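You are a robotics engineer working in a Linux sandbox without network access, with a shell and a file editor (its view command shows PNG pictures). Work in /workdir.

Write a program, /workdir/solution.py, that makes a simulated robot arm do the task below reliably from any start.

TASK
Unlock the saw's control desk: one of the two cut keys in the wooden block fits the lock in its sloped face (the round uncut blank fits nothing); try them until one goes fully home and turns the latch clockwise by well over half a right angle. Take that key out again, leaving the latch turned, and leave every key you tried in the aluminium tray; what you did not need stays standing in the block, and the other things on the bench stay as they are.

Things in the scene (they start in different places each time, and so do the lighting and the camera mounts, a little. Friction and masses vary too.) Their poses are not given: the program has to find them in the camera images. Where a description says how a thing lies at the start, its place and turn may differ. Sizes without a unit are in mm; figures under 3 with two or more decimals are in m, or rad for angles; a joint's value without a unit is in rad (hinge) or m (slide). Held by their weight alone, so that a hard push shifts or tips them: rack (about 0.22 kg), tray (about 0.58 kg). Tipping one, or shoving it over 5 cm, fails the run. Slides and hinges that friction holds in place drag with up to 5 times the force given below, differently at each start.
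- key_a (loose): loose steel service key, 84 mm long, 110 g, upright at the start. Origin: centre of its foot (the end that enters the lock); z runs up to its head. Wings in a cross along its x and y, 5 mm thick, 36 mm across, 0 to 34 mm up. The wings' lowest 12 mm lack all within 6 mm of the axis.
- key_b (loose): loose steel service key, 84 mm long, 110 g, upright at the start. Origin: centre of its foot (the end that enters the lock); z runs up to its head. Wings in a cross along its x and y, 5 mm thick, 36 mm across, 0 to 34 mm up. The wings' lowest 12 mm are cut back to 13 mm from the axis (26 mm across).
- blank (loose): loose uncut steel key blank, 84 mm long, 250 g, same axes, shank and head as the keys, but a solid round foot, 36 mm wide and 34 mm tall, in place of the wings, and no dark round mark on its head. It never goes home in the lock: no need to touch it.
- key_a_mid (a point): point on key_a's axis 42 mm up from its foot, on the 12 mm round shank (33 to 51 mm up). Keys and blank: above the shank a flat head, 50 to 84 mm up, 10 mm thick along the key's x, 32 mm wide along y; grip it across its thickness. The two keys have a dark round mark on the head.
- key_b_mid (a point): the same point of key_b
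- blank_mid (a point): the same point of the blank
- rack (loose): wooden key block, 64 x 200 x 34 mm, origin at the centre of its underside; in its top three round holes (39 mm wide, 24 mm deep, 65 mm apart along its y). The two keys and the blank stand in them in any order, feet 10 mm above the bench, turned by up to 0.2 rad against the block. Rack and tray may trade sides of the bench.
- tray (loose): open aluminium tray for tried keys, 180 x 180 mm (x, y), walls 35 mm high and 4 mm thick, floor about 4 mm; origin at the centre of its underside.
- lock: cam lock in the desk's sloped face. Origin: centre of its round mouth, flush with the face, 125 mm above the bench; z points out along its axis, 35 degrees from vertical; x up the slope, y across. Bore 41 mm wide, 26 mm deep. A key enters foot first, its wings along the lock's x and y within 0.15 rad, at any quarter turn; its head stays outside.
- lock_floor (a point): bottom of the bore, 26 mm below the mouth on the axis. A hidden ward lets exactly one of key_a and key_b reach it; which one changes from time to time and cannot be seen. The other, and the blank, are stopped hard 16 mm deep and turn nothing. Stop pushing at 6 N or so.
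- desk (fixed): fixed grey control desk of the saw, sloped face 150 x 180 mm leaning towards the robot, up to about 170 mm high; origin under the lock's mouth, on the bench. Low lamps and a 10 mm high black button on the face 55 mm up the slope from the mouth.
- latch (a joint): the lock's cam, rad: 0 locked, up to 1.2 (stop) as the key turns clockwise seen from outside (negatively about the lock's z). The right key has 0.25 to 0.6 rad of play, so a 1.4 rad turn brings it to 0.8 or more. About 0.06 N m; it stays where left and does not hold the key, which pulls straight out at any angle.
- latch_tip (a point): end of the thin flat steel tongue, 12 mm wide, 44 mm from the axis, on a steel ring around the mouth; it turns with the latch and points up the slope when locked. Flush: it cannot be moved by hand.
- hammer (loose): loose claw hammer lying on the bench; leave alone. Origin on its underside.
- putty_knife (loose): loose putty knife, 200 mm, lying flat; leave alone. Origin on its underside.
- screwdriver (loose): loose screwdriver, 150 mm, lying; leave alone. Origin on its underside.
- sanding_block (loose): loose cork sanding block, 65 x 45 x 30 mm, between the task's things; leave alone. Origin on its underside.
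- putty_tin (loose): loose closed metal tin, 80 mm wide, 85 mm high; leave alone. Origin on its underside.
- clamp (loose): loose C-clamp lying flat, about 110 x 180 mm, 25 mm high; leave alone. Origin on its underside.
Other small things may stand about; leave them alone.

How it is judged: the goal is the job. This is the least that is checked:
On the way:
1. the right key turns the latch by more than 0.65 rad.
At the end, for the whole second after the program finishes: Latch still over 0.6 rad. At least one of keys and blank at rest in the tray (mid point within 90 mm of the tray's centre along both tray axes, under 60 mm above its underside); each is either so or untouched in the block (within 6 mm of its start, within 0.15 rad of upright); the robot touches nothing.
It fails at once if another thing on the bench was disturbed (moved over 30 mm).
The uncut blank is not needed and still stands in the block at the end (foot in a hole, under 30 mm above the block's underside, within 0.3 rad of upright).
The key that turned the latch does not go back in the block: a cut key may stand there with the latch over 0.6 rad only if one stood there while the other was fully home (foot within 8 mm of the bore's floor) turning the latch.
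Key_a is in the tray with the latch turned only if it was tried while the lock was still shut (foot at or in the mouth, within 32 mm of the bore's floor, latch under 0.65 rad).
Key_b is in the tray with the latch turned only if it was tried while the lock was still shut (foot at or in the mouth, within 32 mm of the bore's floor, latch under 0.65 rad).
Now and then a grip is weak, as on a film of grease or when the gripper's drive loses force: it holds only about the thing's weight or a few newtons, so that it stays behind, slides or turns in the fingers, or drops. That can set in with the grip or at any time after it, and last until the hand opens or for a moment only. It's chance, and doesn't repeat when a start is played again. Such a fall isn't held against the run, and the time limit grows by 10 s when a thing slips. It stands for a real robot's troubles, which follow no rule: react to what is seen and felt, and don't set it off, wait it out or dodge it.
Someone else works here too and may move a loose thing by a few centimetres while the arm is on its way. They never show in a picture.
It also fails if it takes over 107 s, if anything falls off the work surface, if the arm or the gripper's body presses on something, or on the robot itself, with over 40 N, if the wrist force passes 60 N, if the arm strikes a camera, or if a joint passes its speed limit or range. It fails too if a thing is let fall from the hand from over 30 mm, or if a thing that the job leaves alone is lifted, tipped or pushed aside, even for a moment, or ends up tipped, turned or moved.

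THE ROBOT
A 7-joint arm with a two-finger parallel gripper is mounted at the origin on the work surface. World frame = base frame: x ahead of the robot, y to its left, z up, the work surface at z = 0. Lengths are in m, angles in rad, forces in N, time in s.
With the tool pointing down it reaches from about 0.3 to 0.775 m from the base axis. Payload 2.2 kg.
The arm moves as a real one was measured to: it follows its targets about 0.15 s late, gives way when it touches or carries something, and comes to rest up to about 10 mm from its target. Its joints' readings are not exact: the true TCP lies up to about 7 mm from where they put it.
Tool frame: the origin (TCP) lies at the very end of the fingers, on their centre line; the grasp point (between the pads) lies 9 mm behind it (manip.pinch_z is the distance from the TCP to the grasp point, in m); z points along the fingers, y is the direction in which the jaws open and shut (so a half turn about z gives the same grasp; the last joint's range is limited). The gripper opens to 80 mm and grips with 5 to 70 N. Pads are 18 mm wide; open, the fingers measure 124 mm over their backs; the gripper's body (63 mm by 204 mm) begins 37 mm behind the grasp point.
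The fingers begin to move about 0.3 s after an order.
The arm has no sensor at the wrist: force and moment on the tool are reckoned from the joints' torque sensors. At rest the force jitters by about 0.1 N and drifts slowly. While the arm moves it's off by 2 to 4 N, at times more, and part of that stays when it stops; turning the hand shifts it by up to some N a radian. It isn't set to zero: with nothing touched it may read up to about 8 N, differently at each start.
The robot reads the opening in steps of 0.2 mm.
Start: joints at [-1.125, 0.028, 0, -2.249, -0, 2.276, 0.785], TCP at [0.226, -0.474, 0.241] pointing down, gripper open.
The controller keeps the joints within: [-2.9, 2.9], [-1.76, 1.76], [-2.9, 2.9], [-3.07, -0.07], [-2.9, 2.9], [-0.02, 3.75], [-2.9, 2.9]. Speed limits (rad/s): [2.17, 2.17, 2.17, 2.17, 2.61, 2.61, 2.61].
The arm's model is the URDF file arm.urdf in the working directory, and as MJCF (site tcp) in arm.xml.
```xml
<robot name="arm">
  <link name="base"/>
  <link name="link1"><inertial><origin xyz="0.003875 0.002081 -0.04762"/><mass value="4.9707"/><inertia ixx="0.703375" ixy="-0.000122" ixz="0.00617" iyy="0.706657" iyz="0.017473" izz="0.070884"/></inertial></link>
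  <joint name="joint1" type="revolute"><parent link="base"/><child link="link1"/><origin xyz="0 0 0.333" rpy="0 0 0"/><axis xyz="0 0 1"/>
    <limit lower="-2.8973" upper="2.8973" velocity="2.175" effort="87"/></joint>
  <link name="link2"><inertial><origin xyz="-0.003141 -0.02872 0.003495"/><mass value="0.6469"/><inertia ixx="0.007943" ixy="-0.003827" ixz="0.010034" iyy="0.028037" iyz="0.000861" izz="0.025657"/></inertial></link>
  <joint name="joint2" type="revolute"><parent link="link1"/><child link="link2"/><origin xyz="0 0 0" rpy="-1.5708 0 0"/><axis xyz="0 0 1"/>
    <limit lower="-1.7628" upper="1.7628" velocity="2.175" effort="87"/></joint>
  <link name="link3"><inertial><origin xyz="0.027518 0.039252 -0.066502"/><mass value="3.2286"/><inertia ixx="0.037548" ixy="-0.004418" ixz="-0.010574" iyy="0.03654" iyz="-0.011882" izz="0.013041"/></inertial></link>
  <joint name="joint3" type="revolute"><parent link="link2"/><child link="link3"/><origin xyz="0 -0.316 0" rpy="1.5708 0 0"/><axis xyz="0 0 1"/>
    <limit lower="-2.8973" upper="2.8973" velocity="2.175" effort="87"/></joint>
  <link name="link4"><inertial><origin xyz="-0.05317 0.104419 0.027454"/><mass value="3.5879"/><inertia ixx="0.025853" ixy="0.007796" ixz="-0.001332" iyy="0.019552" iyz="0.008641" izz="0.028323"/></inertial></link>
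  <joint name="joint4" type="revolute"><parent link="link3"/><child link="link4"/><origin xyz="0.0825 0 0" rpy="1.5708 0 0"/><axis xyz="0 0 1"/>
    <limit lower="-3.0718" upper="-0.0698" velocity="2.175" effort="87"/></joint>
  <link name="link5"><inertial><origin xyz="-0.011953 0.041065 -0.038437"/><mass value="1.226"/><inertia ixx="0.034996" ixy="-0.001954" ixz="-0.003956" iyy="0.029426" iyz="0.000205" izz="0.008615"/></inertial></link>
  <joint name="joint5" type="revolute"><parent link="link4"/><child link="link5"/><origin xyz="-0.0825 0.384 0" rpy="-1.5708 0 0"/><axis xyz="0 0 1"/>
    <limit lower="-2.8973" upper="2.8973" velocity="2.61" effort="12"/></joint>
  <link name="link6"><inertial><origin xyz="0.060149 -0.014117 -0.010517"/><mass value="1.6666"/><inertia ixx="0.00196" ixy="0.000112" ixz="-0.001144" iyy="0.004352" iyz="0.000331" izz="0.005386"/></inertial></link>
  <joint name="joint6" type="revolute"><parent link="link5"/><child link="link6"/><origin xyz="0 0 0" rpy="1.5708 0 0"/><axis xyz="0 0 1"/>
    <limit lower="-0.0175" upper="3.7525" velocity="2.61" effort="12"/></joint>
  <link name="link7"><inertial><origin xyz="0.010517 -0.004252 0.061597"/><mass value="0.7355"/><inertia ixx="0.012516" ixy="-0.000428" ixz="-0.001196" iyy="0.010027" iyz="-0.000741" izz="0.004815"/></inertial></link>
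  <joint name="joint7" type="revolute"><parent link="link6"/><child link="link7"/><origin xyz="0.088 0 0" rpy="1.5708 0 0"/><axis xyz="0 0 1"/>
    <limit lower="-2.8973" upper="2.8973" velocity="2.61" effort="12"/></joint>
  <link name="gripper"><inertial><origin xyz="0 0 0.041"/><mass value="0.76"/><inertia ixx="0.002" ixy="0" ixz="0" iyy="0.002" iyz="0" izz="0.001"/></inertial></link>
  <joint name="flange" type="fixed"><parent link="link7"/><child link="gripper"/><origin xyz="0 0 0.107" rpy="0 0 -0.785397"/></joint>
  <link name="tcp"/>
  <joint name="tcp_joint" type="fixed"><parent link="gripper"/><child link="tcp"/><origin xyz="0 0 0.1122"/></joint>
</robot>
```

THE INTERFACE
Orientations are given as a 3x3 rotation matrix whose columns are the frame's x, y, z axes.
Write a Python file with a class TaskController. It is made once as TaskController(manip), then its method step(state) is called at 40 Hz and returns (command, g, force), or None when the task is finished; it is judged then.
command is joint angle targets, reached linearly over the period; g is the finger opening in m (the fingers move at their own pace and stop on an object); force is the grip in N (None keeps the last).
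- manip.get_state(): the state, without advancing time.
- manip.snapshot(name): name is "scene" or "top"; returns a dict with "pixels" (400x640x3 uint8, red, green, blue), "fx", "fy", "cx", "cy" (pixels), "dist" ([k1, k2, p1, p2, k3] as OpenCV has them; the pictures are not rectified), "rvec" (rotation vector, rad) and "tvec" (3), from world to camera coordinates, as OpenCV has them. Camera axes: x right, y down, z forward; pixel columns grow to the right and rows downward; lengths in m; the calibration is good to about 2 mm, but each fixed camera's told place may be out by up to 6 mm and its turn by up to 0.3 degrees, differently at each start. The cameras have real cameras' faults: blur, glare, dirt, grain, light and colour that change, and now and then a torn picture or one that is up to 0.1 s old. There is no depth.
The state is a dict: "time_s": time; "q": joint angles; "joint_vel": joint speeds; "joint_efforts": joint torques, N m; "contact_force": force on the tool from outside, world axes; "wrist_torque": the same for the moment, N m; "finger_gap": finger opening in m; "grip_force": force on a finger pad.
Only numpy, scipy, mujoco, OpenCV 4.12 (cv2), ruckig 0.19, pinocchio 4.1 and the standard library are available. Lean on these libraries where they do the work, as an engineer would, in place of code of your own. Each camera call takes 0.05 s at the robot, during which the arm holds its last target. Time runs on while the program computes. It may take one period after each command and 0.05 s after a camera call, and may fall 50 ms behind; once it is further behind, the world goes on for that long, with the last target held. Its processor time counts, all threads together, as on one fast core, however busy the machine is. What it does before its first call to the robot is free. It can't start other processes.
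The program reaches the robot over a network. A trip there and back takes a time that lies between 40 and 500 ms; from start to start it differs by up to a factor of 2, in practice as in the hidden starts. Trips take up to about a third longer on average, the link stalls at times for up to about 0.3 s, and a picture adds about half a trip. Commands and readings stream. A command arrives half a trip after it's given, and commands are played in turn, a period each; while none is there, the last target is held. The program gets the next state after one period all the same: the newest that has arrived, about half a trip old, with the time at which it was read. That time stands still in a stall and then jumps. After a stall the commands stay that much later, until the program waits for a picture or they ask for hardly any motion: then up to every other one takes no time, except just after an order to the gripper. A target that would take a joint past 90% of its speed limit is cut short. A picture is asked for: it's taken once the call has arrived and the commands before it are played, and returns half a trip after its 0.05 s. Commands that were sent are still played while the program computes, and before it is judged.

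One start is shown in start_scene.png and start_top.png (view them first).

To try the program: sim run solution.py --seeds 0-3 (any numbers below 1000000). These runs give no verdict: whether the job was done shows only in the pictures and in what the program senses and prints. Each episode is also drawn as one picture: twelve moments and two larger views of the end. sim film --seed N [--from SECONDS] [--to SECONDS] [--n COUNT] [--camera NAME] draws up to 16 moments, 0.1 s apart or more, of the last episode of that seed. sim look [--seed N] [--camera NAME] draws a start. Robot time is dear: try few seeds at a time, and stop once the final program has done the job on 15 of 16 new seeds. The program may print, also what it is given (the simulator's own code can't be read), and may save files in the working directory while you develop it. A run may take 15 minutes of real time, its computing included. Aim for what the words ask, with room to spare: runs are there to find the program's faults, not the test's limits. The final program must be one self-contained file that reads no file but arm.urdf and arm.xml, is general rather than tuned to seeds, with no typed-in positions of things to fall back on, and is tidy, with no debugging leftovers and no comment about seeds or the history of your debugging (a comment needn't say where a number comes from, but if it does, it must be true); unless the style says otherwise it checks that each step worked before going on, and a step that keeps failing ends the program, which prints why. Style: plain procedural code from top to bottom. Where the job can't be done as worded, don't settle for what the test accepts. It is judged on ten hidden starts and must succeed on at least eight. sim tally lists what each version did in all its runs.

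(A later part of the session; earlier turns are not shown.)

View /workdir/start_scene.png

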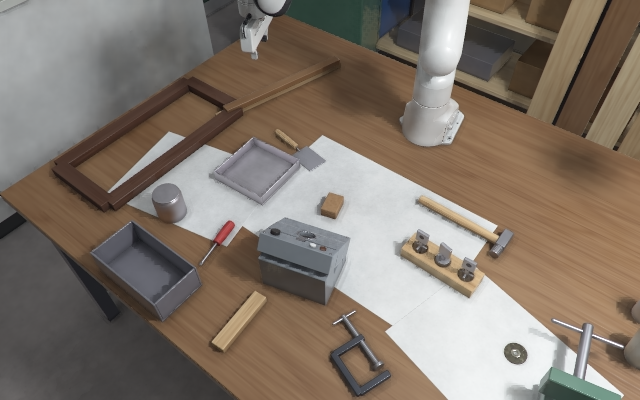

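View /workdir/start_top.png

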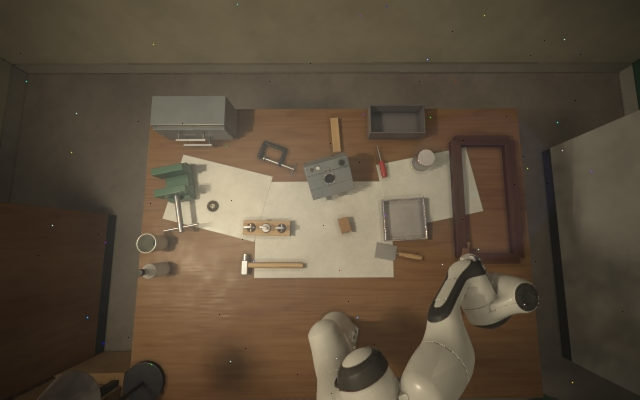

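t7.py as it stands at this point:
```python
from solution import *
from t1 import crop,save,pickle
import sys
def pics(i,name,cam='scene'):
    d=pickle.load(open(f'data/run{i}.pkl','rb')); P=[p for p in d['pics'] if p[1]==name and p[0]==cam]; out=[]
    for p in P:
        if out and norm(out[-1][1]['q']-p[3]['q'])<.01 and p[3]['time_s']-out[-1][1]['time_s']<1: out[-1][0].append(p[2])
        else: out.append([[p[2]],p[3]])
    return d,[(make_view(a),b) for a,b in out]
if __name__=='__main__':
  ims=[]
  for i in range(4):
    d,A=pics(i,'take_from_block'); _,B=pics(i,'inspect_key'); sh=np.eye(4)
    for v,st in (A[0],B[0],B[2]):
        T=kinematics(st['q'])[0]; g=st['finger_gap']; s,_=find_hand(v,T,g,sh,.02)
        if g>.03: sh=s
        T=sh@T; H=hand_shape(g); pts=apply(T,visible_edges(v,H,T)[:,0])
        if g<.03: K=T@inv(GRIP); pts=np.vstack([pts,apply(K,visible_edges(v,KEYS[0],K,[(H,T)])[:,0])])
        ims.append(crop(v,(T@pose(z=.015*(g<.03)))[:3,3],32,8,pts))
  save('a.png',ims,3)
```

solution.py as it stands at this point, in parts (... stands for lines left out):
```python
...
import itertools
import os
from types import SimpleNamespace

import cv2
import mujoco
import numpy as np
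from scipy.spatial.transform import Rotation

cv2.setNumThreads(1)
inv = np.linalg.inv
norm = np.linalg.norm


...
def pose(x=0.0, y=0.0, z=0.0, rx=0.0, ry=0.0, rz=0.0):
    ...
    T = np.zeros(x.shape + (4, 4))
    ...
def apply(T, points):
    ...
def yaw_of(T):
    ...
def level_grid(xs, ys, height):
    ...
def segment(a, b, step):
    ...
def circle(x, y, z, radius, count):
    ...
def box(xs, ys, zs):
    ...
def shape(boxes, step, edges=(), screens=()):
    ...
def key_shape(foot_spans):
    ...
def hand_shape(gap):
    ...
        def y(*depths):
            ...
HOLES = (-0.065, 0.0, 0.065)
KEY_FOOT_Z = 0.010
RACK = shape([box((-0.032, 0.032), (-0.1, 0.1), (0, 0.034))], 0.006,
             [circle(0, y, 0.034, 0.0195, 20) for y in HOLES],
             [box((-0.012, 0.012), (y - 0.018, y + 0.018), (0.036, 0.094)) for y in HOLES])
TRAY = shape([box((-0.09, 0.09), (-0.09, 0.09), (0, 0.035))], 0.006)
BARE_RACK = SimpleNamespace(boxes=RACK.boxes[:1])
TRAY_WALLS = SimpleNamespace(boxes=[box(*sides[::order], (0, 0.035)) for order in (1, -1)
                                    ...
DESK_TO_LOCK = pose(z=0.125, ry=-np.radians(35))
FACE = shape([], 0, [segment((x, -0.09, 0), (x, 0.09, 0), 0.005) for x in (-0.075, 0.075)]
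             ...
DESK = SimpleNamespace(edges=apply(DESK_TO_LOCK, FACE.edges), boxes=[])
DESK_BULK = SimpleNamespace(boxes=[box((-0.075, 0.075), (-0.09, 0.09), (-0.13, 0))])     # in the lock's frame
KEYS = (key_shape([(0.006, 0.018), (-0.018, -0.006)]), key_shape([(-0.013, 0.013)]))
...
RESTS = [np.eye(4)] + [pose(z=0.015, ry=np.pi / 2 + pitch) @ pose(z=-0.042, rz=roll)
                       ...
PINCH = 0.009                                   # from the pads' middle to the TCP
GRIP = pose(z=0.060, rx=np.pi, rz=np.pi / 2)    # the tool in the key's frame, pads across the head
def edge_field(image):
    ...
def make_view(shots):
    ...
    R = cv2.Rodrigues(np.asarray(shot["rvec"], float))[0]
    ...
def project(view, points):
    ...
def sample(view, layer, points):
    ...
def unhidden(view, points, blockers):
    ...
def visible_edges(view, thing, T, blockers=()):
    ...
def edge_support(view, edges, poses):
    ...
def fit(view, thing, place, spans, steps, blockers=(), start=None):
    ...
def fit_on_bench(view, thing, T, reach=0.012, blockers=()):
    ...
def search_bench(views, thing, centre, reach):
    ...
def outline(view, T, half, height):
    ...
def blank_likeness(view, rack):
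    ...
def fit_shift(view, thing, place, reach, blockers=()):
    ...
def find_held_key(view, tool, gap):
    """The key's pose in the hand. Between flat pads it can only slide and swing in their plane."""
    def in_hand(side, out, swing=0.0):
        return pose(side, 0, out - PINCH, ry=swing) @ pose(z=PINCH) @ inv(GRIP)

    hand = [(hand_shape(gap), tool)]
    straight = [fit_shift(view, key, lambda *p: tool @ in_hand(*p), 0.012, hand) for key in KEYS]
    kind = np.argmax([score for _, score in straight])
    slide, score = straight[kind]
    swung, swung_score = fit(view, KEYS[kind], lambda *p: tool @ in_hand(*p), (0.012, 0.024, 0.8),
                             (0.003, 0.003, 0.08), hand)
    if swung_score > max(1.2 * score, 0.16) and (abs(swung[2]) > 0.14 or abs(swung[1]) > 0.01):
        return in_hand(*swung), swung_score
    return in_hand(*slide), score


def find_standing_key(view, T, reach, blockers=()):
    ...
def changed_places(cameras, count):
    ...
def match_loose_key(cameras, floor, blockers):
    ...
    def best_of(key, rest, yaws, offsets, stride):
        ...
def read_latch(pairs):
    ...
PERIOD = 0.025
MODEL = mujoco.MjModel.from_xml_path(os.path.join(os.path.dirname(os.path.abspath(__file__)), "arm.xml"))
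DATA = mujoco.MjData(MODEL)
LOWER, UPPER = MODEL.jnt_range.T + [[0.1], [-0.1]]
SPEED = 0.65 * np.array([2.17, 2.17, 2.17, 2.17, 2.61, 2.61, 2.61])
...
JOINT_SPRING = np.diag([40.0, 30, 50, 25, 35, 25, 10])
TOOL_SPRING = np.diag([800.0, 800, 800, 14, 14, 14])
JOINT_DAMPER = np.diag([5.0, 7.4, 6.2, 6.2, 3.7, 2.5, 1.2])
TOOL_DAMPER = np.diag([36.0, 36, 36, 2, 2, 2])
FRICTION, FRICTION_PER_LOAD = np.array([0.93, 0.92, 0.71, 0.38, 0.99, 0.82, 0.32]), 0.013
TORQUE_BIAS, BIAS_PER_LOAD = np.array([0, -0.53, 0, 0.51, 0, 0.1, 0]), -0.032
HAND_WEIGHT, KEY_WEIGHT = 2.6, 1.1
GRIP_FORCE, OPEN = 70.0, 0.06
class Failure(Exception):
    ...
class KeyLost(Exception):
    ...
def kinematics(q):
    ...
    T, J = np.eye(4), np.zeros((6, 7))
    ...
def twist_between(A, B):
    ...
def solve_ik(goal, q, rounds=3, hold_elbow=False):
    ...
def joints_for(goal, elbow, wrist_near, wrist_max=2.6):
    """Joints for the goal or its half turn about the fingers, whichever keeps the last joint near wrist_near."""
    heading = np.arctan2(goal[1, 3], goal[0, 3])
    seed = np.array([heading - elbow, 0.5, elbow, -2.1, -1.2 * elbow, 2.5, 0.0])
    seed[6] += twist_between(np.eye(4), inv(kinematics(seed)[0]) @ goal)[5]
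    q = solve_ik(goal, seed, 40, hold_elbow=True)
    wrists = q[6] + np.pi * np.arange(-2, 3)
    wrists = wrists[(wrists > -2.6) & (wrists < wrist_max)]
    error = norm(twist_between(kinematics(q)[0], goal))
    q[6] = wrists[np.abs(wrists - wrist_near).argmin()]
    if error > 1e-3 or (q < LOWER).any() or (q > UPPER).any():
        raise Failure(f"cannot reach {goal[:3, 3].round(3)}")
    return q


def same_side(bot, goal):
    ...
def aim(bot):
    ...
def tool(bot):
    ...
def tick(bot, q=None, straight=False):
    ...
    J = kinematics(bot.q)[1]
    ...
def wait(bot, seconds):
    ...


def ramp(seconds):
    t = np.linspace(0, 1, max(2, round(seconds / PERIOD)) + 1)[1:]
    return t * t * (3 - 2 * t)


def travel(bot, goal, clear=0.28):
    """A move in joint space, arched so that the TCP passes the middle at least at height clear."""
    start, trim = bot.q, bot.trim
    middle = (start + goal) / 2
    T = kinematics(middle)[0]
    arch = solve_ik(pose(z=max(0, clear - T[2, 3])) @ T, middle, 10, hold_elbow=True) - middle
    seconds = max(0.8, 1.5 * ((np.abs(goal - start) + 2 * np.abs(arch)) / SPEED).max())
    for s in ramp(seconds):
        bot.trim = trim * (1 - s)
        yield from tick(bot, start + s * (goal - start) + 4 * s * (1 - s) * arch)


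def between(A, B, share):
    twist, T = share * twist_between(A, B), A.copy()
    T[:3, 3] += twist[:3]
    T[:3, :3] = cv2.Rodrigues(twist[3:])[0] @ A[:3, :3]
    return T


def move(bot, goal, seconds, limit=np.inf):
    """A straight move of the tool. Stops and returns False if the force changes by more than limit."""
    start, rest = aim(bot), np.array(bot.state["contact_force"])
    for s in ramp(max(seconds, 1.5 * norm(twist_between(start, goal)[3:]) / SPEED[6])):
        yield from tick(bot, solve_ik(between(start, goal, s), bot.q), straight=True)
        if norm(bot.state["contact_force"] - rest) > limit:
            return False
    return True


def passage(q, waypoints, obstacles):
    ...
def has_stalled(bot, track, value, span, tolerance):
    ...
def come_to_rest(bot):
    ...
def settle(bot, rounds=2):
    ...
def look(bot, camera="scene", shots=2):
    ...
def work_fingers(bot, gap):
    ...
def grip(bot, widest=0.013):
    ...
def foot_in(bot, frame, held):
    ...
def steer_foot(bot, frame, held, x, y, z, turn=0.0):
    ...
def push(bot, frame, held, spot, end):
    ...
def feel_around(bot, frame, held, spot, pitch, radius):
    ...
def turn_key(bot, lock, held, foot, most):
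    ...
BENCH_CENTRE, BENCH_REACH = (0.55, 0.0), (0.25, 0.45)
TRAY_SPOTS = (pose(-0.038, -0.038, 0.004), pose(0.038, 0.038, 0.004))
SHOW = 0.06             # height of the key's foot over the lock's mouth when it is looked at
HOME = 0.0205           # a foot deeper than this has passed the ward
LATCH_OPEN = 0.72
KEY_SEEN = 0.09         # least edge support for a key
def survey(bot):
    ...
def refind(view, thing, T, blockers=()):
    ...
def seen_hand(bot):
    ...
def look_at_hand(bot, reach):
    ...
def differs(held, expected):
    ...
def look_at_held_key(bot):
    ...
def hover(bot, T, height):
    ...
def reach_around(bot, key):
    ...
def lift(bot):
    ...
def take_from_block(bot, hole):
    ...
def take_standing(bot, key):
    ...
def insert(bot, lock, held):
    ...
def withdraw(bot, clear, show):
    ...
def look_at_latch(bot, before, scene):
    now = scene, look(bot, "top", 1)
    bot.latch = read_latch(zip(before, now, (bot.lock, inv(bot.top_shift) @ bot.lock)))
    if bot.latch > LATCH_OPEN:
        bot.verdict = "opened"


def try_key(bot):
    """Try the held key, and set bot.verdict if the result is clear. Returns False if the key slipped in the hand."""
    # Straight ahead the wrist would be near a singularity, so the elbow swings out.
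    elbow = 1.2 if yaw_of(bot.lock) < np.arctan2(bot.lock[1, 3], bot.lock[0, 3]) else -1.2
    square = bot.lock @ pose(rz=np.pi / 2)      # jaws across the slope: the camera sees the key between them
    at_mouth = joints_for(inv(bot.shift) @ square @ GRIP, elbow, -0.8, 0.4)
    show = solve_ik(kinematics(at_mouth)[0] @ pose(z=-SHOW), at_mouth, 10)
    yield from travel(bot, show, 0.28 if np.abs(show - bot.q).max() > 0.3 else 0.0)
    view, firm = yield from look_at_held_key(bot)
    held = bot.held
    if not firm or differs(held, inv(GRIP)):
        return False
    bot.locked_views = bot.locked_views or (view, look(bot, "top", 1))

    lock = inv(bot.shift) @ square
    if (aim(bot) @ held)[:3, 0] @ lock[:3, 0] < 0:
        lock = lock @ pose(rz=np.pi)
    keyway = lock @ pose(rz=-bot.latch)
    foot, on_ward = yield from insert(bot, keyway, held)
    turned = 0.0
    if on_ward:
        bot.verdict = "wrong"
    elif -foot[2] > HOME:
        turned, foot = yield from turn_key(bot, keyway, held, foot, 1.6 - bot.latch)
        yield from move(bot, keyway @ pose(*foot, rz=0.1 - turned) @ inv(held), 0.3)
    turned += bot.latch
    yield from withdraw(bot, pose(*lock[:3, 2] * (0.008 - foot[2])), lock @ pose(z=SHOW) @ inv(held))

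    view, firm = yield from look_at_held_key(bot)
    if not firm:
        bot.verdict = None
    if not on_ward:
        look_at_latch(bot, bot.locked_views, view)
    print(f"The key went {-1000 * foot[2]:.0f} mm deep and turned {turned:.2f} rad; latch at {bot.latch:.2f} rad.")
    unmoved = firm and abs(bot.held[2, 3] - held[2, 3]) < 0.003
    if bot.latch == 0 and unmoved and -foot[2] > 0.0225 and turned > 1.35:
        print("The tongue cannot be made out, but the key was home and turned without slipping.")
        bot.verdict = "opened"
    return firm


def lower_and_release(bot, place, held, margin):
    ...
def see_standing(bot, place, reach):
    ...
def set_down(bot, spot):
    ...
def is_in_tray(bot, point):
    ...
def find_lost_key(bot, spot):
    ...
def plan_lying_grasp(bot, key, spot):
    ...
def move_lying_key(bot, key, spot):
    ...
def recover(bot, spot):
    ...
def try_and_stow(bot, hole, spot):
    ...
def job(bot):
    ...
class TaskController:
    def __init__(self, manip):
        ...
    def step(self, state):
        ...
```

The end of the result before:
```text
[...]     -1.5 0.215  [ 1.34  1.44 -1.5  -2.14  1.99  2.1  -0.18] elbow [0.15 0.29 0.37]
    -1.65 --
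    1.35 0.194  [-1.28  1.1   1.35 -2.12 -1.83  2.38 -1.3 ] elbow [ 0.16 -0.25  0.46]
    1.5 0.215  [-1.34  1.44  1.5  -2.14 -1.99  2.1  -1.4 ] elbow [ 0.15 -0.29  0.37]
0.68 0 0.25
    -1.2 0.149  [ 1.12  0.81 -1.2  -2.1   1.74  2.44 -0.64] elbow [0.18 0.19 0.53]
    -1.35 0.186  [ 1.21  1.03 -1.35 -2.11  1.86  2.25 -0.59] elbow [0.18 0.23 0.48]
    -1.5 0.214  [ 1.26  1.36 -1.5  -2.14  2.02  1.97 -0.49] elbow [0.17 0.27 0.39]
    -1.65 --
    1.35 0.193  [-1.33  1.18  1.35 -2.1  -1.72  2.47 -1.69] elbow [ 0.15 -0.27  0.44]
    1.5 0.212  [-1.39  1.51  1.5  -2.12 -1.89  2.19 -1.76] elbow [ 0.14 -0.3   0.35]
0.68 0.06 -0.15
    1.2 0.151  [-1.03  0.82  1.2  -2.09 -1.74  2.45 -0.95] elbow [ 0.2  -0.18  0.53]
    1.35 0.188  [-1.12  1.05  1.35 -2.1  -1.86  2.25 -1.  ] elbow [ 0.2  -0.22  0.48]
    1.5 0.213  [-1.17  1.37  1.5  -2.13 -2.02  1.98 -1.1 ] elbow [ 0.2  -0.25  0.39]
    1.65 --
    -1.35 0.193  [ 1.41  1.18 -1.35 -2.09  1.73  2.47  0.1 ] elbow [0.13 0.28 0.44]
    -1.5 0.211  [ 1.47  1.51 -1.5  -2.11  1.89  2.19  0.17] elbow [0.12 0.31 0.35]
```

```bash
cd /workdir && python - <<'E'
p='/workdir/part_arm.py'; s=open(p).read()
s=s.replace("(wrists > -2.6)","(wrists > -2.75)")
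s=s.replace('''    for s in ramp(max(seconds, 1.5 * norm(twist_between(start, goal)[3:]) / SPEED[6])):
''','''    q = bot.q
    for share in np.linspace(0.125, 1, 8):
        before, q = q, solve_ik(between(start, goal, share), q)
        seconds = max(seconds, 2 * 8 * (np.abs(q - before) / SPEED).max())
    for s in ramp(seconds):
''')
s=s.replace('''    """A straight move of the tool. Stops and returns False if the force changes by more than limit."""''','''    """A straight move of the tool, slower than asked if the joints need that.

    Stops and returns False if the force changes by more than limit."""''')
open(p,'w').write(s)
p='/workdir/part_job.py'; s=open(p).read()
old=s[s.index("    # Straight ahead the wrist"):s.index("    yield from travel(bot, show,")]
s=s.replace(old,'''    square = bot.lock @ pose(rz=np.pi / 2)      # jaws across the slope: the camera sees the key between them
    show = joints_before_lock(inv(bot.shift) @ square)
''')
s=s.replace('''def try_key(bot):''','''def joints_before_lock(lock):
    """Joints that hold a key in front of the lock, the elbow swung out until the arm is clear of singularities."""
    side = 1 if -lock[1, 2] / -lock[0, 2] < lock[1, 3] / lock[0, 3] else -1
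    for swing in np.linspace(1.2, 1.5, 7):
        at_mouth = joints_for(lock @ GRIP, side * swing, -0.8, 0.4)
        q = solve_ik(kinematics(at_mouth)[0] @ pose(z=-SHOW), at_mouth, 10)
        if np.linalg.svd(kinematics(q)[1])[1][-1] > 0.11:
            break
    return q


def try_key(bot):''').replace("-lock[1, 2] / -lock[0, 2]","lock[1, 2] / lock[0, 2]")
open(p,'w').write(s)
p='/workdir/part_geo.py'; s=open(p).read()
s=s.replace('''    if swung_score > max(1.2 * score, 0.16) and (abs(swung[2]) > 0.14 or abs(swung[1]) > 0.01):
''','''    # A pose that hides most of the key behind the hand can match by chance.
    shown, usual = (len(visible_edges(view, KEYS[kind], tool @ in_hand(*p), hand)) for p in (swung, (0, 0)))
    far = abs(swung[2]) > 0.14 or abs(swung[1]) > 0.01
    if far and swung_score * min(1, 1.2 * shown / usual) > max(1.3 * score, 0.175):
''')
open(p,'w').write(s)
E
cat part_geo.py part_arm.py part_job.py > solution.py; python - <<'E'
from t7 import *
import time
np.set_printoptions(linewidth=200,suppress=True,precision=2)
for x in (.55,.57,.6,.63,.68,.72):
  for y,a in ((0,0.01),(0,.25),(.06,-.15),(-.07,-.3),(.07,.3)):
    t=time.time(); q=joints_before_lock(pose(x,y,rz=a)@DESK_TO_LOCK@pose(rz=np.pi/2)); t=time.time()-t
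    out=[]
    for h in ((.5,.3),(.5,-.3)):
        bot=SimpleNamespace(q=joints_for(pose(*h,.135)@GRIP,0,-.5),trim=np.zeros(7),drag=np.zeros(7),holding=False); P=[]
        for c in travel(bot,q): P.append((kinematics(bot.q)[0]@inv(GRIP))[:3,3])
        P=np.array(P); Pl=apply(inv(pose(x,y,rz=a)@DESK_TO_LOCK),P); near=(abs(Pl[:,0])<.11)&(abs(Pl[:,1])<.13)
        out+=[round(len(P)/40,1),round(Pl[near,2].min(),3),round(P[:,2].min(),3)]
    print(x,y,a,q,'%.0fms'%(t*1e3),*out)
E
```

```text
0.55 0 0.01 [ 1.84  0.97 -1.71 -2.65  1.77  2.4  -0.36] 12ms 3.2 0.025 0.07 3.2 0.022 0.07
0.55 0 0.25 [ 1.82  0.69 -1.8  -2.63  1.69  2.44 -0.72] 11ms 2.9 0.022 0.102 2.9 0.026 0.102
0.55 0.06 -0.15 [-1.68  0.72  1.79 -2.62 -1.69  2.41 -0.85] 11ms 2.9 0.027 0.102 2.9 0.023 0.102
0.55 -0.07 -0.3 [-1.92  0.81  1.75 -2.63 -1.73  2.4  -0.96] 11ms 3.0 0.026 0.091 3.0 0.024 0.091
0.55 0.07 0.3 [ 1.92  0.81 -1.75 -2.63  1.73  2.4  -0.61] 11ms 3.0 0.024 0.091 3.0 0.026 0.091
0.57 0 0.01 [ 1.79  0.86 -1.67 -2.58  1.73  2.49 -0.37] 9ms 3.0 0.027 0.087 3.0 0.024 0.087
0.57 0 0.25 [ 1.73  0.67 -1.73 -2.57  1.68  2.45 -0.71] 9ms 2.8 0.026 0.113 2.8 0.031 0.113
0.57 0.06 -0.15 [-1.6   0.7   1.72 -2.56 -1.69  2.42 -0.86] 10ms 2.8 0.031 0.112 2.8 0.026 0.112
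0.57 -0.07 -0.3 [-1.85  0.75  1.7  -2.56 -1.71  2.44 -0.96] 10ms 2.9 0.03 0.104 2.9 0.027 0.104
0.57 0.07 0.3 [ 1.85  0.75 -1.7  -2.56  1.71  2.44 -0.61] 9ms 2.9 0.027 0.104 2.9 0.03 0.104
0.6 0 0.01 [ 1.68  0.7  -1.58 -2.48  1.66  2.63 -0.38] 6ms 2.7 0.034 0.118 2.7 0.032 0.118
0.6 0 0.25 [ 1.6   0.72 -1.63 -2.48  1.69  2.4  -0.68] 8ms 2.7 0.032 0.121 2.7 0.038 0.121
0.6 0.06 -0.15 [-1.5   0.6   1.61 -2.46 -1.64  2.51 -0.88] 6ms 2.5 0.04 0.134 2.5 0.034 0.134
0.6 -0.07 -0.3 [-1.73  0.63  1.6  -2.47 -1.65  2.54 -0.96] 6ms 2.6 0.039 0.13 2.6 0.035 0.13
0.6 0.07 0.3 [ 1.73  0.63 -1.6  -2.47  1.65  2.54 -0.61] 6ms 2.6 0.035 0.13 2.6 0.039 0.13
0.63 0 0.01 [ 1.54  0.62 -1.46 -2.39  1.59  2.7  -0.36] 3ms 2.4 0.043 0.135 2.4 0.041 0.135
0.63 0 0.25 [ 1.48  0.64 -1.52 -2.38  1.63  2.48 -0.67] 5ms 2.4 0.04 0.135 2.4 0.047 0.135
0.63 0.06 -0.15 [-1.36  0.55  1.48 -2.37 -1.59  2.56 -0.91] 3ms 2.3 0.049 0.135 2.3 0.043 0.135
0.63 -0.07 -0.3 [-1.58  0.57  1.47 -2.37 -1.6   2.59 -0.97] 3ms 2.3 0.048 0.135 2.3 0.044 0.135
0.63 0.07 0.3 [ 1.58  0.57 -1.47 -2.37  1.6   2.59 -0.6 ] 3ms 2.3 0.044 0.135 2.3 0.048 0.135
0.68 0 0.01 [ 1.37  0.74 -1.36 -2.23  1.58  2.61 -0.29] 2ms 2.3 0.05 0.135 2.3 0.049 0.135
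0.68 0 0.25 [ 1.28  0.68 -1.37 -2.22  1.6   2.46 -0.61] 2ms 2.2 0.05 0.135 2.2 0.056 0.135
0.68 0.06 -0.15 [-1.19  0.69  1.36 -2.21 -1.61  2.46 -0.98] 2ms 2.2 0.055 0.135 2.2 0.05 0.135
0.68 -0.07 -0.3 [-1.39  0.7   1.36 -2.21 -1.61  2.49 -1.03] 2ms 2.2 0.055 0.135 2.2 0.051 0.135
0.68 0.07 0.3 [ 1.39  0.7  -1.36 -2.21  1.61  2.49 -0.54] 2ms 2.2 0.051 0.135 2.2 0.055 0.135
0.72 0 0.01 [ 1.26  0.86 -1.33 -2.1   1.6   2.51 -0.23] 2ms 2.3 0.054 0.135 2.3 0.053 0.135
0.72 0 0.25 [ 1.18  0.81 -1.33 -2.09  1.64  2.36 -0.55] 2ms 2.2 0.054 0.135 2.2 0.059 0.135
0.72 0.06 -0.15 [-1.1   0.82  1.33 -2.08 -1.64  2.37 -1.05] 2ms 2.2 0.058 0.135 2.2 0.054 0.135
0.72 -0.07 -0.3 [-1.29  0.83  1.33 -2.08 -1.64  2.39 -1.08] 2ms 2.2 0.058 0.135 2.2 0.055 0.135
0.72 0.07 0.3 [ 1.29  0.83 -1.33 -2.08  1.64  2.39 -0.49] 2ms 2.2 0.055 0.135 2.2 0.058 0.135
```

```bash
cd /workdir && python - <<'E'
p='/workdir/part_arm.py'; s=open(p).read()
old=s[s.index("def travel("):s.index("def between(")]
s=s.replace(old,'''def travel(bot, goal, clear=0.28):
    """A move in joint space, bent so that the TCP follows an arch whose middle is at least at height clear."""
    shares = np.linspace(0, 1, 7)
    knots = bot.q + np.outer(shares, goal - bot.q)
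    heights = np.linspace(aim(bot)[2, 3], kinematics(goal)[0][2, 3], 7)
    heights += 4 * shares * (1 - shares) * max(0, clear - heights[3])
    for _, (q, height) in itertools.product(range(4), zip(knots, heights)):
        T, J = kinematics(q)
        q += np.linalg.pinv(J[:3])[:, 2] * (height - T[2, 3])
    path, trim = CubicSpline(shares, knots), bot.trim
    fine = np.linspace(0, 1, 30)
    rates = path(fine * fine * (3 - 2 * fine), 1) * (6 * fine * (1 - fine))[:, None]
    for s in ramp(max(0.8, (np.abs(rates) / SPEED).max())):
        bot.trim = trim * (1 - s)
        yield from tick(bot, path(s))


''')
open(p,'w').write(s)
p='/workdir/part_geo.py'; s=open(p).read()
s=s.replace("from scipy.spatial","from scipy.interpolate import CubicSpline\nfrom scipy.spatial")
open(p,'w').write(s)
E
cat part_geo.py part_arm.py part_job.py > solution.py; cat > t20.py <<'E'
from t7 import *
import time
np.set_printoptions(linewidth=200,suppress=True,precision=2)
def run(a,b,c=.28):
    bot=SimpleNamespace(q=a,trim=np.zeros(7),drag=np.zeros(7),holding=False); P=[];Q=[a]
    for _ in travel(bot,b,c): P.append(kinematics(bot.q)[0]@inv(GRIP)); Q.append(bot.q)
    Q=np.array(Q); assert norm(Q[-1]-b)<1e-9 and (Q>LOWER).all() and (Q<UPPER).all()
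    return np.array(P),np.abs(np.diff(Q,2,axis=0)).max()*1600
for x in (.55,.6,.68):
  for y,a in ((0,0.01),(0,.25),(.06,-.15),(-.07,-.3)):
    q=joints_before_lock(pose(x,y,rz=a)@DESK_TO_LOCK@pose(rz=np.pi/2))
    out=[]
    for h in ((.5,.3),(.5,-.3),(.6,.25)):
        T,acc=run(joints_for(pose(*h,.115)@GRIP,0,-.5),q); P=T[:,:3,3]
        Pl=apply(inv(pose(x,y,rz=a)@DESK_TO_LOCK),P); near=(abs(Pl[:,0])<.11)&(abs(Pl[:,1])<.13)
        out+=['|',round(len(P)/40,1),round(Pl[near,2].min(),3),round(P[:,2].min(),3),'acc %.1f'%acc]
    print(x,y,a,*out)
print((P[::5]).round(3).tolist(), T[::5,2,2])
q0=np.array([-1.125, 0.028, 0, -2.249, -0, 2.276, 0.785])
for h in ((.5,.3),(.5,-.3)):
    T,acc=run(q0,joints_for(pose(*h,.1)@GRIP,0,-.5)); print(len(T)/40,acc,T[::6,:3,3].round(2).tolist(),T[:,2,2].min())
T,acc=run(joints_for(pose(.5,.3,.1)@GRIP,0,-.5),joints_for(pose(.5,-.3,.1)@GRIP,0,-.5)); print(len(T)/40,acc,T[::3,:3,3].round(2).tolist(),T[:,2,2].min())
E
python t20.py
```

```text
0.55 0 0.01 | 6.9 0.06 0.115 acc 5.0 | 6.9 0.06 0.115 acc 5.0 | 7.0 0.06 0.115 acc 3.8
0.55 0 0.25 | 5.0 0.06 0.115 acc 7.6 | 5.7 0.06 0.115 acc 5.9 | 4.9 0.06 0.115 acc 5.8
0.55 0.06 -0.15 | 5.4 0.06 0.115 acc 6.2 | 4.7 0.06 0.115 acc 8.1 | 4.8 0.028 0.115 acc 5.6
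0.55 -0.07 -0.3 | 5.7 0.06 0.115 acc 6.4 | 5.6 0.06 0.115 acc 6.7 | 5.6 0.06 0.115 acc 5.1
0.6 0 0.01 | 6.8 0.06 0.115 acc 3.5 | 6.8 0.06 0.115 acc 3.5 | 5.0 0.06 0.115 acc 4.9
0.6 0 0.25 | 4.8 0.06 0.115 acc 4.2 | 4.8 0.06 0.115 acc 4.2 | 3.7 0.06 0.115 acc 5.6
0.6 0.06 -0.15 | 4.6 0.06 0.115 acc 4.1 | 4.0 0.06 0.115 acc 5.5 | 3.4 0.048 0.115 acc 4.9
0.6 -0.07 -0.3 | 5.4 0.06 0.115 acc 3.7 | 4.7 0.06 0.115 acc 4.8 | 3.8 0.06 0.115 acc 4.9
0.68 0 0.01 | 2.3 0.06 0.115 acc 6.1 | 2.8 0.06 0.115 acc 4.0 | 2.0 0.06 0.115 acc 6.2
0.68 0 0.25 | 2.0 0.06 0.115 acc 5.1 | 2.4 0.06 0.115 acc 3.6 | 1.9 0.06 0.115 acc 4.4
0.68 0.06 -0.15 | 2.2 0.06 0.115 acc 4.1 | 2.0 0.06 0.115 acc 5.3 | 2.0 0.06 0.115 acc 4.3
0.68 -0.07 -0.3 | 2.5 0.06 0.115 acc 3.6 | 2.0 0.06 0.115 acc 5.6 | 2.2 0.06 0.115 acc 3.7
[[0.6, 0.25, 0.115], [0.601, 0.243, 0.12], [0.601, 0.228, 0.13], [0.601, 0.206, 0.145], [0.599, 0.179, 0.162], [0.595, 0.15, 0.18], [0.59, 0.121, 0.197], [0.586, 0.092, 0.211], [0.585, 0.066, 0.223], [0.588, 0.044, 0.232], [0.595, 0.024, 0.235], [0.606, 0.008, 0.228], [0.619, -0.007, 0.218], [0.631, -0.021, 0.211], [0.64, -0.036, 0.206], [0.645, -0.048, 0.196], [0.647, -0.056, 0.184], [0.647, -0.06, 0.175]] [1.   1.   1.   1.   0.99 0.98 0.96 0.93 0.89 0.84 0.8  0.78 0.79 0.8  0.81 0.81 0.82 0.82]
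1.775 3.082252991168666 [[0.23, -0.47, 0.18], [0.25, -0.46, 0.19], [0.3, -0.44, 0.2], [0.36, -0.4, 0.21], [0.43, -0.33, 0.22], [0.5, -0.24, 0.23], [0.54, -0.13, 0.22], [0.56, -0.02, 0.2], [0.56, 0.09, 0.17], [0.55, 0.18, 0.15], [0.52, 0.25, 0.12], [0.5, 0.29, 0.1]] 0.9963616786446653
1.875 3.5063971567467433 [[0.23, -0.47, 0.18], [0.23, -0.47, 0.19], [0.25, -0.47, 0.2], [0.28, -0.46, 0.21], [0.31, -0.45, 0.22], [0.34, -0.43, 0.23], [0.37, -0.41, 0.22], [0.4, -0.39, 0.21], [0.43, -0.37, 0.19], [0.46, -0.34, 0.16], [0.48, -0.32, 0.13], [0.49, -0.31, 0.11], [0.5, -0.3, 0.1]] 0.9963623633649581
1.15 4.690423882079031 [[0.5, 0.3, 0.1], [0.51, 0.29, 0.11], [0.52, 0.27, 0.13], [0.54, 0.23, 0.15], [0.55, 0.19, 0.18], [0.56, 0.14, 0.2], [0.57, 0.08, 0.21], [0.58, 0.02, 0.22], [0.58, -0.04, 0.22], [0.57, -0.1, 0.21], [0.56, -0.16, 0.19], [0.55, -0.2, 0.17], [0.53, -0.24, 0.14], [0.52, -0.27, 0.12], [0.5, -0.29, 0.11], [0.5, -0.3, 0.1]] 0.9936391971365964
```

```bash
cd /workdir && python - <<'E'
from t7 import *
np.set_printoptions(linewidth=200,suppress=True,precision=2)
b=joints_before_lock(pose(.57,0,rz=.01)@DESK_TO_LOCK@pose(rz=np.pi/2)); a=joints_for(pose(.5,.3,.115)@GRIP,0,-.5)
for s in np.linspace(0,1,7):
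    q=a+s*(b-a); T,J=kinematics(q); print(q,T[:3,3],T[:3,2],np.linalg.pinv(J[:3])[:,2])
bot=SimpleNamespace(q=a,trim=np.zeros(7),drag=np.zeros(7),holding=False)
for n,_ in enumerate(travel(bot,b)):
    if n%12==0: print(bot.q,kinematics(bot.q)[0][:3,3])
E
```

```text
[ 0.54  0.29  0.   -2.08 -0.    2.37 -0.24] [0.5  0.3  0.18] [ 0.  0. -1.] [-0.   -2.09 -0.   -0.36  0.   -0.79 -0.  ]
[ 0.75  0.38 -0.28 -2.17  0.29  2.39 -0.27] [0.47 0.25 0.1 ] [-0.15  0.03 -0.99] [-0.03 -2.46 -0.27 -0.66 -0.09 -1.03  0.  ]
[ 0.96  0.48 -0.56 -2.25  0.58  2.41 -0.29] [0.46 0.19 0.06] [-0.19  0.05 -0.98] [ 0.02 -2.89 -0.81 -0.93 -0.24 -1.14  0.  ]
[ 1.16  0.57 -0.84 -2.33  0.86  2.43 -0.31] [0.45 0.13 0.04] [-0.13  0.06 -0.99] [ 0.38 -3.35 -1.69 -1.15 -0.4  -1.05  0.  ]
[ 1.37  0.67 -1.11 -2.42  1.15  2.45 -0.33] [0.47 0.07 0.07] [ 0.04  0.05 -1.  ] [ 1.47 -3.31 -2.95 -1.25 -0.53 -0.66 -0.  ]
[ 1.58  0.76 -1.39 -2.5   1.44  2.47 -0.35] [0.49 0.03 0.13] [ 0.29  0.02 -0.96] [ 2.88 -1.58 -3.7  -1.11 -0.47  0.03 -0.  ]
[ 1.79  0.86 -1.67 -2.58  1.73  2.49 -0.37] [ 0.5  -0.    0.22] [ 0.57  0.01 -0.82] [ 2.59  0.74 -2.85 -0.63 -0.2   0.49 -0.  ]
[ 0.54  0.29 -0.   -2.08  0.    2.37 -0.24] [0.5  0.3  0.18]
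[ 0.55  0.28 -0.01 -2.09  0.01  2.37 -0.25] [0.5  0.3  0.18]
[ 0.57  0.25 -0.03 -2.11  0.05  2.37 -0.25] [0.49 0.3  0.19]
[ 0.61  0.21 -0.07 -2.13  0.09  2.36 -0.25] [0.49 0.3  0.2 ]
[ 0.65  0.16 -0.13 -2.17  0.15  2.34 -0.26] [0.48 0.29 0.21]
[ 0.7   0.11 -0.22 -2.21  0.22  2.3  -0.26] [0.47 0.27 0.22]
[ 0.75  0.05 -0.33 -2.26  0.28  2.25 -0.27] [0.46 0.24 0.23]
[ 0.81 -0.03 -0.46 -2.32  0.36  2.19 -0.27] [0.44 0.21 0.24]
[ 0.88 -0.12 -0.61 -2.38  0.44  2.15 -0.28] [0.43 0.19 0.25]
[ 0.96 -0.23 -0.76 -2.46  0.54  2.13 -0.29] [0.41 0.17 0.27]
[ 1.05 -0.37 -0.92 -2.53  0.65  2.14 -0.3 ] [0.4  0.17 0.28]
[ 1.11 -0.47 -1.15 -2.58  0.73  2.06 -0.31] [0.39 0.14 0.28]
[ 1.12 -0.48 -1.48 -2.57  0.73  1.76 -0.31] [0.36 0.06 0.27]
[ 1.14 -0.36 -1.85 -2.52  0.7   1.38 -0.32] [ 0.3  -0.03  0.28]
[ 1.26 -0.14 -2.13 -2.5   0.74  1.23 -0.33] [ 0.28 -0.08  0.28]
[ 1.53  0.16 -2.21 -2.54  0.9   1.49 -0.34] [ 0.34 -0.06  0.25]
[ 1.85  0.46 -2.14 -2.61  1.13  1.97 -0.35] [ 0.42 -0.02  0.23]
[ 2.12  0.71 -2.02 -2.67  1.36  2.45 -0.35] [0.46 0.03 0.26]
[ 2.25  0.88 -1.88 -2.71  1.55  2.78 -0.36] [0.46 0.06 0.3 ]
[ 2.25  0.96 -1.78 -2.71  1.68  2.91 -0.36] [0.46 0.06 0.31]
[ 2.13  0.96 -1.71 -2.68  1.73  2.86 -0.37] [0.47 0.05 0.29]
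[ 1.97  0.92 -1.68 -2.63  1.74  2.7  -0.37] [0.49 0.02 0.25]
[ 1.83  0.88 -1.67 -2.59  1.73  2.55 -0.37] [0.5  0.01 0.23]
```

```bash
cd /workdir && python - <<'E'
p='/workdir/part_arm.py'; s=open(p).read()
old=s[s.index("def travel("):s.index("    fine = np.linspace(0, 1, 30)")]
s=s.replace(old,'''def arched_path(start, goal, clear):
    """A smooth joint path that takes the TCP along an arch whose middle is at least at height clear."""
    shares = np.linspace(0, 1, 9)
    knots = start + np.outer(shares, goal - start)
    arch = np.linspace(kinematics(start)[0][:3, 3], kinematics(goal)[0][:3, 3], 9)
    arch[:, 2] += 4 * shares * (1 - shares) * max(0, clear - arch[4, 2])
    bending = 0.25 * np.kron(np.diff(np.eye(9), 2, axis=0), np.eye(7))
    for _ in range(8):
        Ts, Js = zip(*(kinematics(q) for q in knots[1:-1]))
        errors = np.r_[(arch[1:-1] - np.array(Ts)[:, :3, 3]).ravel(), -bending @ knots.ravel()]
        slopes = np.vstack([block_diag(*np.array(Js)[:, :3]), bending[:, 7:-7]])
        knots[1:-1] += 0.6 * np.linalg.solve(slopes.T @ slopes, slopes.T @ errors).reshape(-1, 7)
    return CubicSpline(shares, knots)


def travel(bot, goal, clear=0.28):
    path, trim = arched_path(bot.q, goal, clear), bot.trim
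''')
open(p,'w').write(s)
p='/workdir/part_geo.py'; s=open(p).read()
s=s.replace("from scipy.spatial","from scipy.linalg import block_diag\nfrom scipy.spatial")
open(p,'w').write(s)
E
cat part_geo.py part_arm.py part_job.py > solution.py; python t20.py;  sed -i 's/bending = 0.25/bending = 0.5/' solution.py; python t20.py
```

```text
0.55 0 0.01 | 2.9 0.06 0.115 acc 2.2 | 3.0 0.06 0.115 acc 2.4 | 2.8 0.06 0.115 acc 2.4
0.55 0 0.25 | 2.8 0.055 0.115 acc 2.2 | 2.8 0.06 0.115 acc 2.4 | 2.7 0.055 0.115 acc 2.4
0.55 0.06 -0.15 | 2.7 0.06 0.115 acc 2.4 | 2.7 0.056 0.115 acc 2.2 | 2.6 0.06 0.115 acc 2.4
0.55 -0.07 -0.3 | 2.8 0.06 0.115 acc 2.5 | 2.8 0.058 0.115 acc 2.2 | 2.8 0.06 0.115 acc 2.4
0.6 0 0.01 | 2.4 0.058 0.115 acc 2.5 | 2.5 0.058 0.115 acc 2.7 | 2.4 0.059 0.115 acc 2.7
0.6 0 0.25 | 2.4 0.058 0.115 acc 2.5 | 2.4 0.06 0.115 acc 2.9 | 2.3 0.058 0.115 acc 2.7
0.6 0.06 -0.15 | 2.2 0.06 0.115 acc 2.9 | 2.2 0.055 0.115 acc 2.6 | 2.2 0.06 0.115 acc 2.9
0.6 -0.07 -0.3 | 2.4 0.059 0.115 acc 2.7 | 2.2 0.056 0.115 acc 2.7 | 2.4 0.06 0.115 acc 2.7
0.68 0 0.01 | 1.8 0.06 0.115 acc 4.3 | 2.1 0.06 0.115 acc 3.2 | 1.8 0.06 0.115 acc 3.6
0.68 0 0.25 | 1.7 0.06 0.115 acc 4.2 | 2.0 0.06 0.115 acc 3.1 | 1.7 0.06 0.115 acc 3.6
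0.68 0.06 -0.15 | 1.9 0.06 0.115 acc 3.4 | 1.8 0.06 0.115 acc 4.2 | 1.8 0.06 0.115 acc 3.4
0.68 -0.07 -0.3 | 2.1 0.06 0.115 acc 3.0 | 1.7 0.06 0.115 acc 4.1 | 2.0 0.06 0.115 acc 3.0
[[0.6, 0.25, 0.115], [0.601, 0.245, 0.12], [0.603, 0.234, 0.132], [0.605, 0.216, 0.149], [0.609, 0.194, 0.169], [0.612, 0.166, 0.19], [0.616, 0.136, 0.207], [0.621, 0.104, 0.221], [0.627, 0.072, 0.228], [0.634, 0.042, 0.228], [0.642, 0.015, 0.221], [0.647, -0.009, 0.209], [0.65, -0.028, 0.195], [0.65, -0.043, 0.185], [0.649, -0.053, 0.178], [0.647, -0.059, 0.175]] [1.   1.   1.   1.   0.99 0.98 0.96 0.93 0.89 0.85 0.83 0.82 0.83 0.83 0.82 0.82]
2.025 2.469907841447494 [[0.23, -0.47, 0.18], [0.23, -0.46, 0.19], [0.25, -0.42, 0.19], [0.26, -0.36, 0.21], [0.28, -0.29, 0.22], [0.31, -0.21, 0.22], [0.33, -0.13, 0.22], [0.36, -0.05, 0.22], [0.39, 0.03, 0.2], [0.42, 0.11, 0.18], [0.45, 0.18, 0.15], [0.48, 0.24, 0.13], [0.49, 0.28, 0.11], [0.5, 0.3, 0.1]] 0.9576795775590179
1.875 3.5063971567467433 [[0.23, -0.47, 0.18], [0.23, -0.47, 0.19], [0.25, -0.46, 0.2], [0.27, -0.45, 0.21], [0.3, -0.43, 0.22], [0.33, -0.41, 0.22], [0.36, -0.39, 0.22], [0.4, -0.37, 0.21], [0.43, -0.35, 0.19], [0.45, -0.33, 0.16], [0.48, -0.32, 0.13], [0.49, -0.31, 0.11], [0.5, -0.3, 0.1]] 0.9989017239673151
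1.2 5.559774579082366 [[0.5, 0.3, 0.1], [0.5, 0.29, 0.11], [0.5, 0.27, 0.12], [0.5, 0.23, 0.15], [0.5, 0.19, 0.17], [0.5, 0.14, 0.19], [0.5, 0.09, 0.21], [0.5, 0.04, 0.22], [0.5, -0.02, 0.22], [0.5, -0.07, 0.21], [0.5, -0.13, 0.2], [0.5, -0.18, 0.18], [0.5, -0.22, 0.15], [0.5, -0.26, 0.13], [0.5, -0.28, 0.11], [0.5, -0.3, 0.1]] 0.9995525959716551
0.55 0 0.01 | 2.5 0.046 0.115 acc 2.4 | 2.6 0.046 0.115 acc 2.6 | 2.5 0.046 0.115 acc 2.5
0.55 0 0.25 | 2.4 0.037 0.115 acc 2.4 | 2.5 0.05 0.115 acc 2.6 | 2.4 0.038 0.115 acc 2.6
0.55 0.06 -0.15 | 2.4 0.05 0.115 acc 2.6 | 2.4 0.038 0.115 acc 2.4 | 2.4 0.05 0.115 acc 2.7
0.55 -0.07 -0.3 | 2.6 0.05 0.115 acc 2.5 | 2.4 0.041 0.115 acc 2.5 | 2.5 0.052 0.115 acc 2.6
0.6 0 0.01 | 2.0 0.047 0.115 acc 2.9 | 2.3 0.047 0.115 acc 2.6 | 2.1 0.047 0.115 acc 3.0
0.6 0 0.25 | 2.1 0.047 0.115 acc 2.8 | 2.2 0.056 0.115 acc 2.7 | 2.1 0.047 0.115 acc 2.9
0.6 0.06 -0.15 | 2.1 0.055 0.115 acc 2.8 | 2.0 0.046 0.115 acc 2.8 | 2.0 0.055 0.115 acc 3.1
0.6 -0.07 -0.3 | 2.4 0.054 0.115 acc 2.5 | 2.0 0.047 0.115 acc 3.0 | 2.2 0.055 0.115 acc 2.7
0.68 0 0.01 | 1.7 0.059 0.115 acc 4.2 | 2.0 0.059 0.115 acc 2.9 | 1.7 0.059 0.115 acc 3.7
0.68 0 0.25 | 1.6 0.059 0.115 acc 3.9 | 1.9 0.06 0.115 acc 3.1 | 1.6 0.059 0.115 acc 3.7
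0.68 0.06 -0.15 | 1.9 0.06 0.115 acc 3.2 | 1.6 0.059 0.115 acc 4.1 | 1.7 0.06 0.115 acc 3.4
0.68 -0.07 -0.3 | 2.0 0.06 0.115 acc 2.9 | 1.6 0.06 0.115 acc 3.9 | 1.9 0.06 0.115 acc 3.1
[[0.6, 0.25, 0.115], [0.601, 0.245, 0.12], [0.603, 0.232, 0.132], [0.606, 0.214, 0.15], [0.61, 0.189, 0.172], [0.614, 0.16, 0.193], [0.62, 0.128, 0.211], [0.628, 0.095, 0.222], [0.636, 0.063, 0.225], [0.645, 0.033, 0.219], [0.651, 0.007, 0.208], [0.653, -0.017, 0.194], [0.652, -0.035, 0.183], [0.65, -0.048, 0.177], [0.648, -0.057, 0.175], [0.647, -0.06, 0.174]] [1.   1.   1.   1.   0.99 0.98 0.95 0.91 0.88 0.85 0.84 0.83 0.83 0.83 0.82 0.82]
2.0 2.43046971448031 [[0.23, -0.47, 0.18], [0.23, -0.46, 0.18], [0.25, -0.42, 0.19], [0.27, -0.36, 0.2], [0.29, -0.29, 0.21], [0.32, -0.21, 0.22], [0.34, -0.13, 0.22], [0.37, -0.05, 0.21], [0.4, 0.04, 0.19], [0.43, 0.11, 0.17], [0.46, 0.19, 0.15], [0.48, 0.24, 0.12], [0.5, 0.28, 0.11], [0.5, 0.3, 0.1]] 0.9604719593207462
1.875 3.506397156746388 [[0.23, -0.47, 0.18], [0.23, -0.47, 0.19], [0.25, -0.46, 0.2], [0.27, -0.45, 0.21], [0.3, -0.43, 0.22], [0.33, -0.41, 0.22], [0.36, -0.39, 0.22], [0.4, -0.37, 0.21], [0.43, -0.35, 0.18], [0.46, -0.33, 0.16], [0.48, -0.32, 0.13], [0.49, -0.31, 0.11], [0.5, -0.3, 0.1]] 0.9988301978950384
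1.2 5.633452327912247 [[0.5, 0.3, 0.1], [0.5, 0.29, 0.11], [0.5, 0.27, 0.12], [0.51, 0.23, 0.14], [0.51, 0.19, 0.17], [0.51, 0.15, 0.19], [0.51, 0.09, 0.2], [0.5, 0.04, 0.21], [0.5, -0.02, 0.22], [0.5, -0.07, 0.21], [0.51, -0.13, 0.19], [0.51, -0.18, 0.17], [0.51, -0.22, 0.15], [0.51, -0.26, 0.13], [0.5, -0.28, 0.11], [0.5, -0.3, 0.1]] 0.9996134054188602
```

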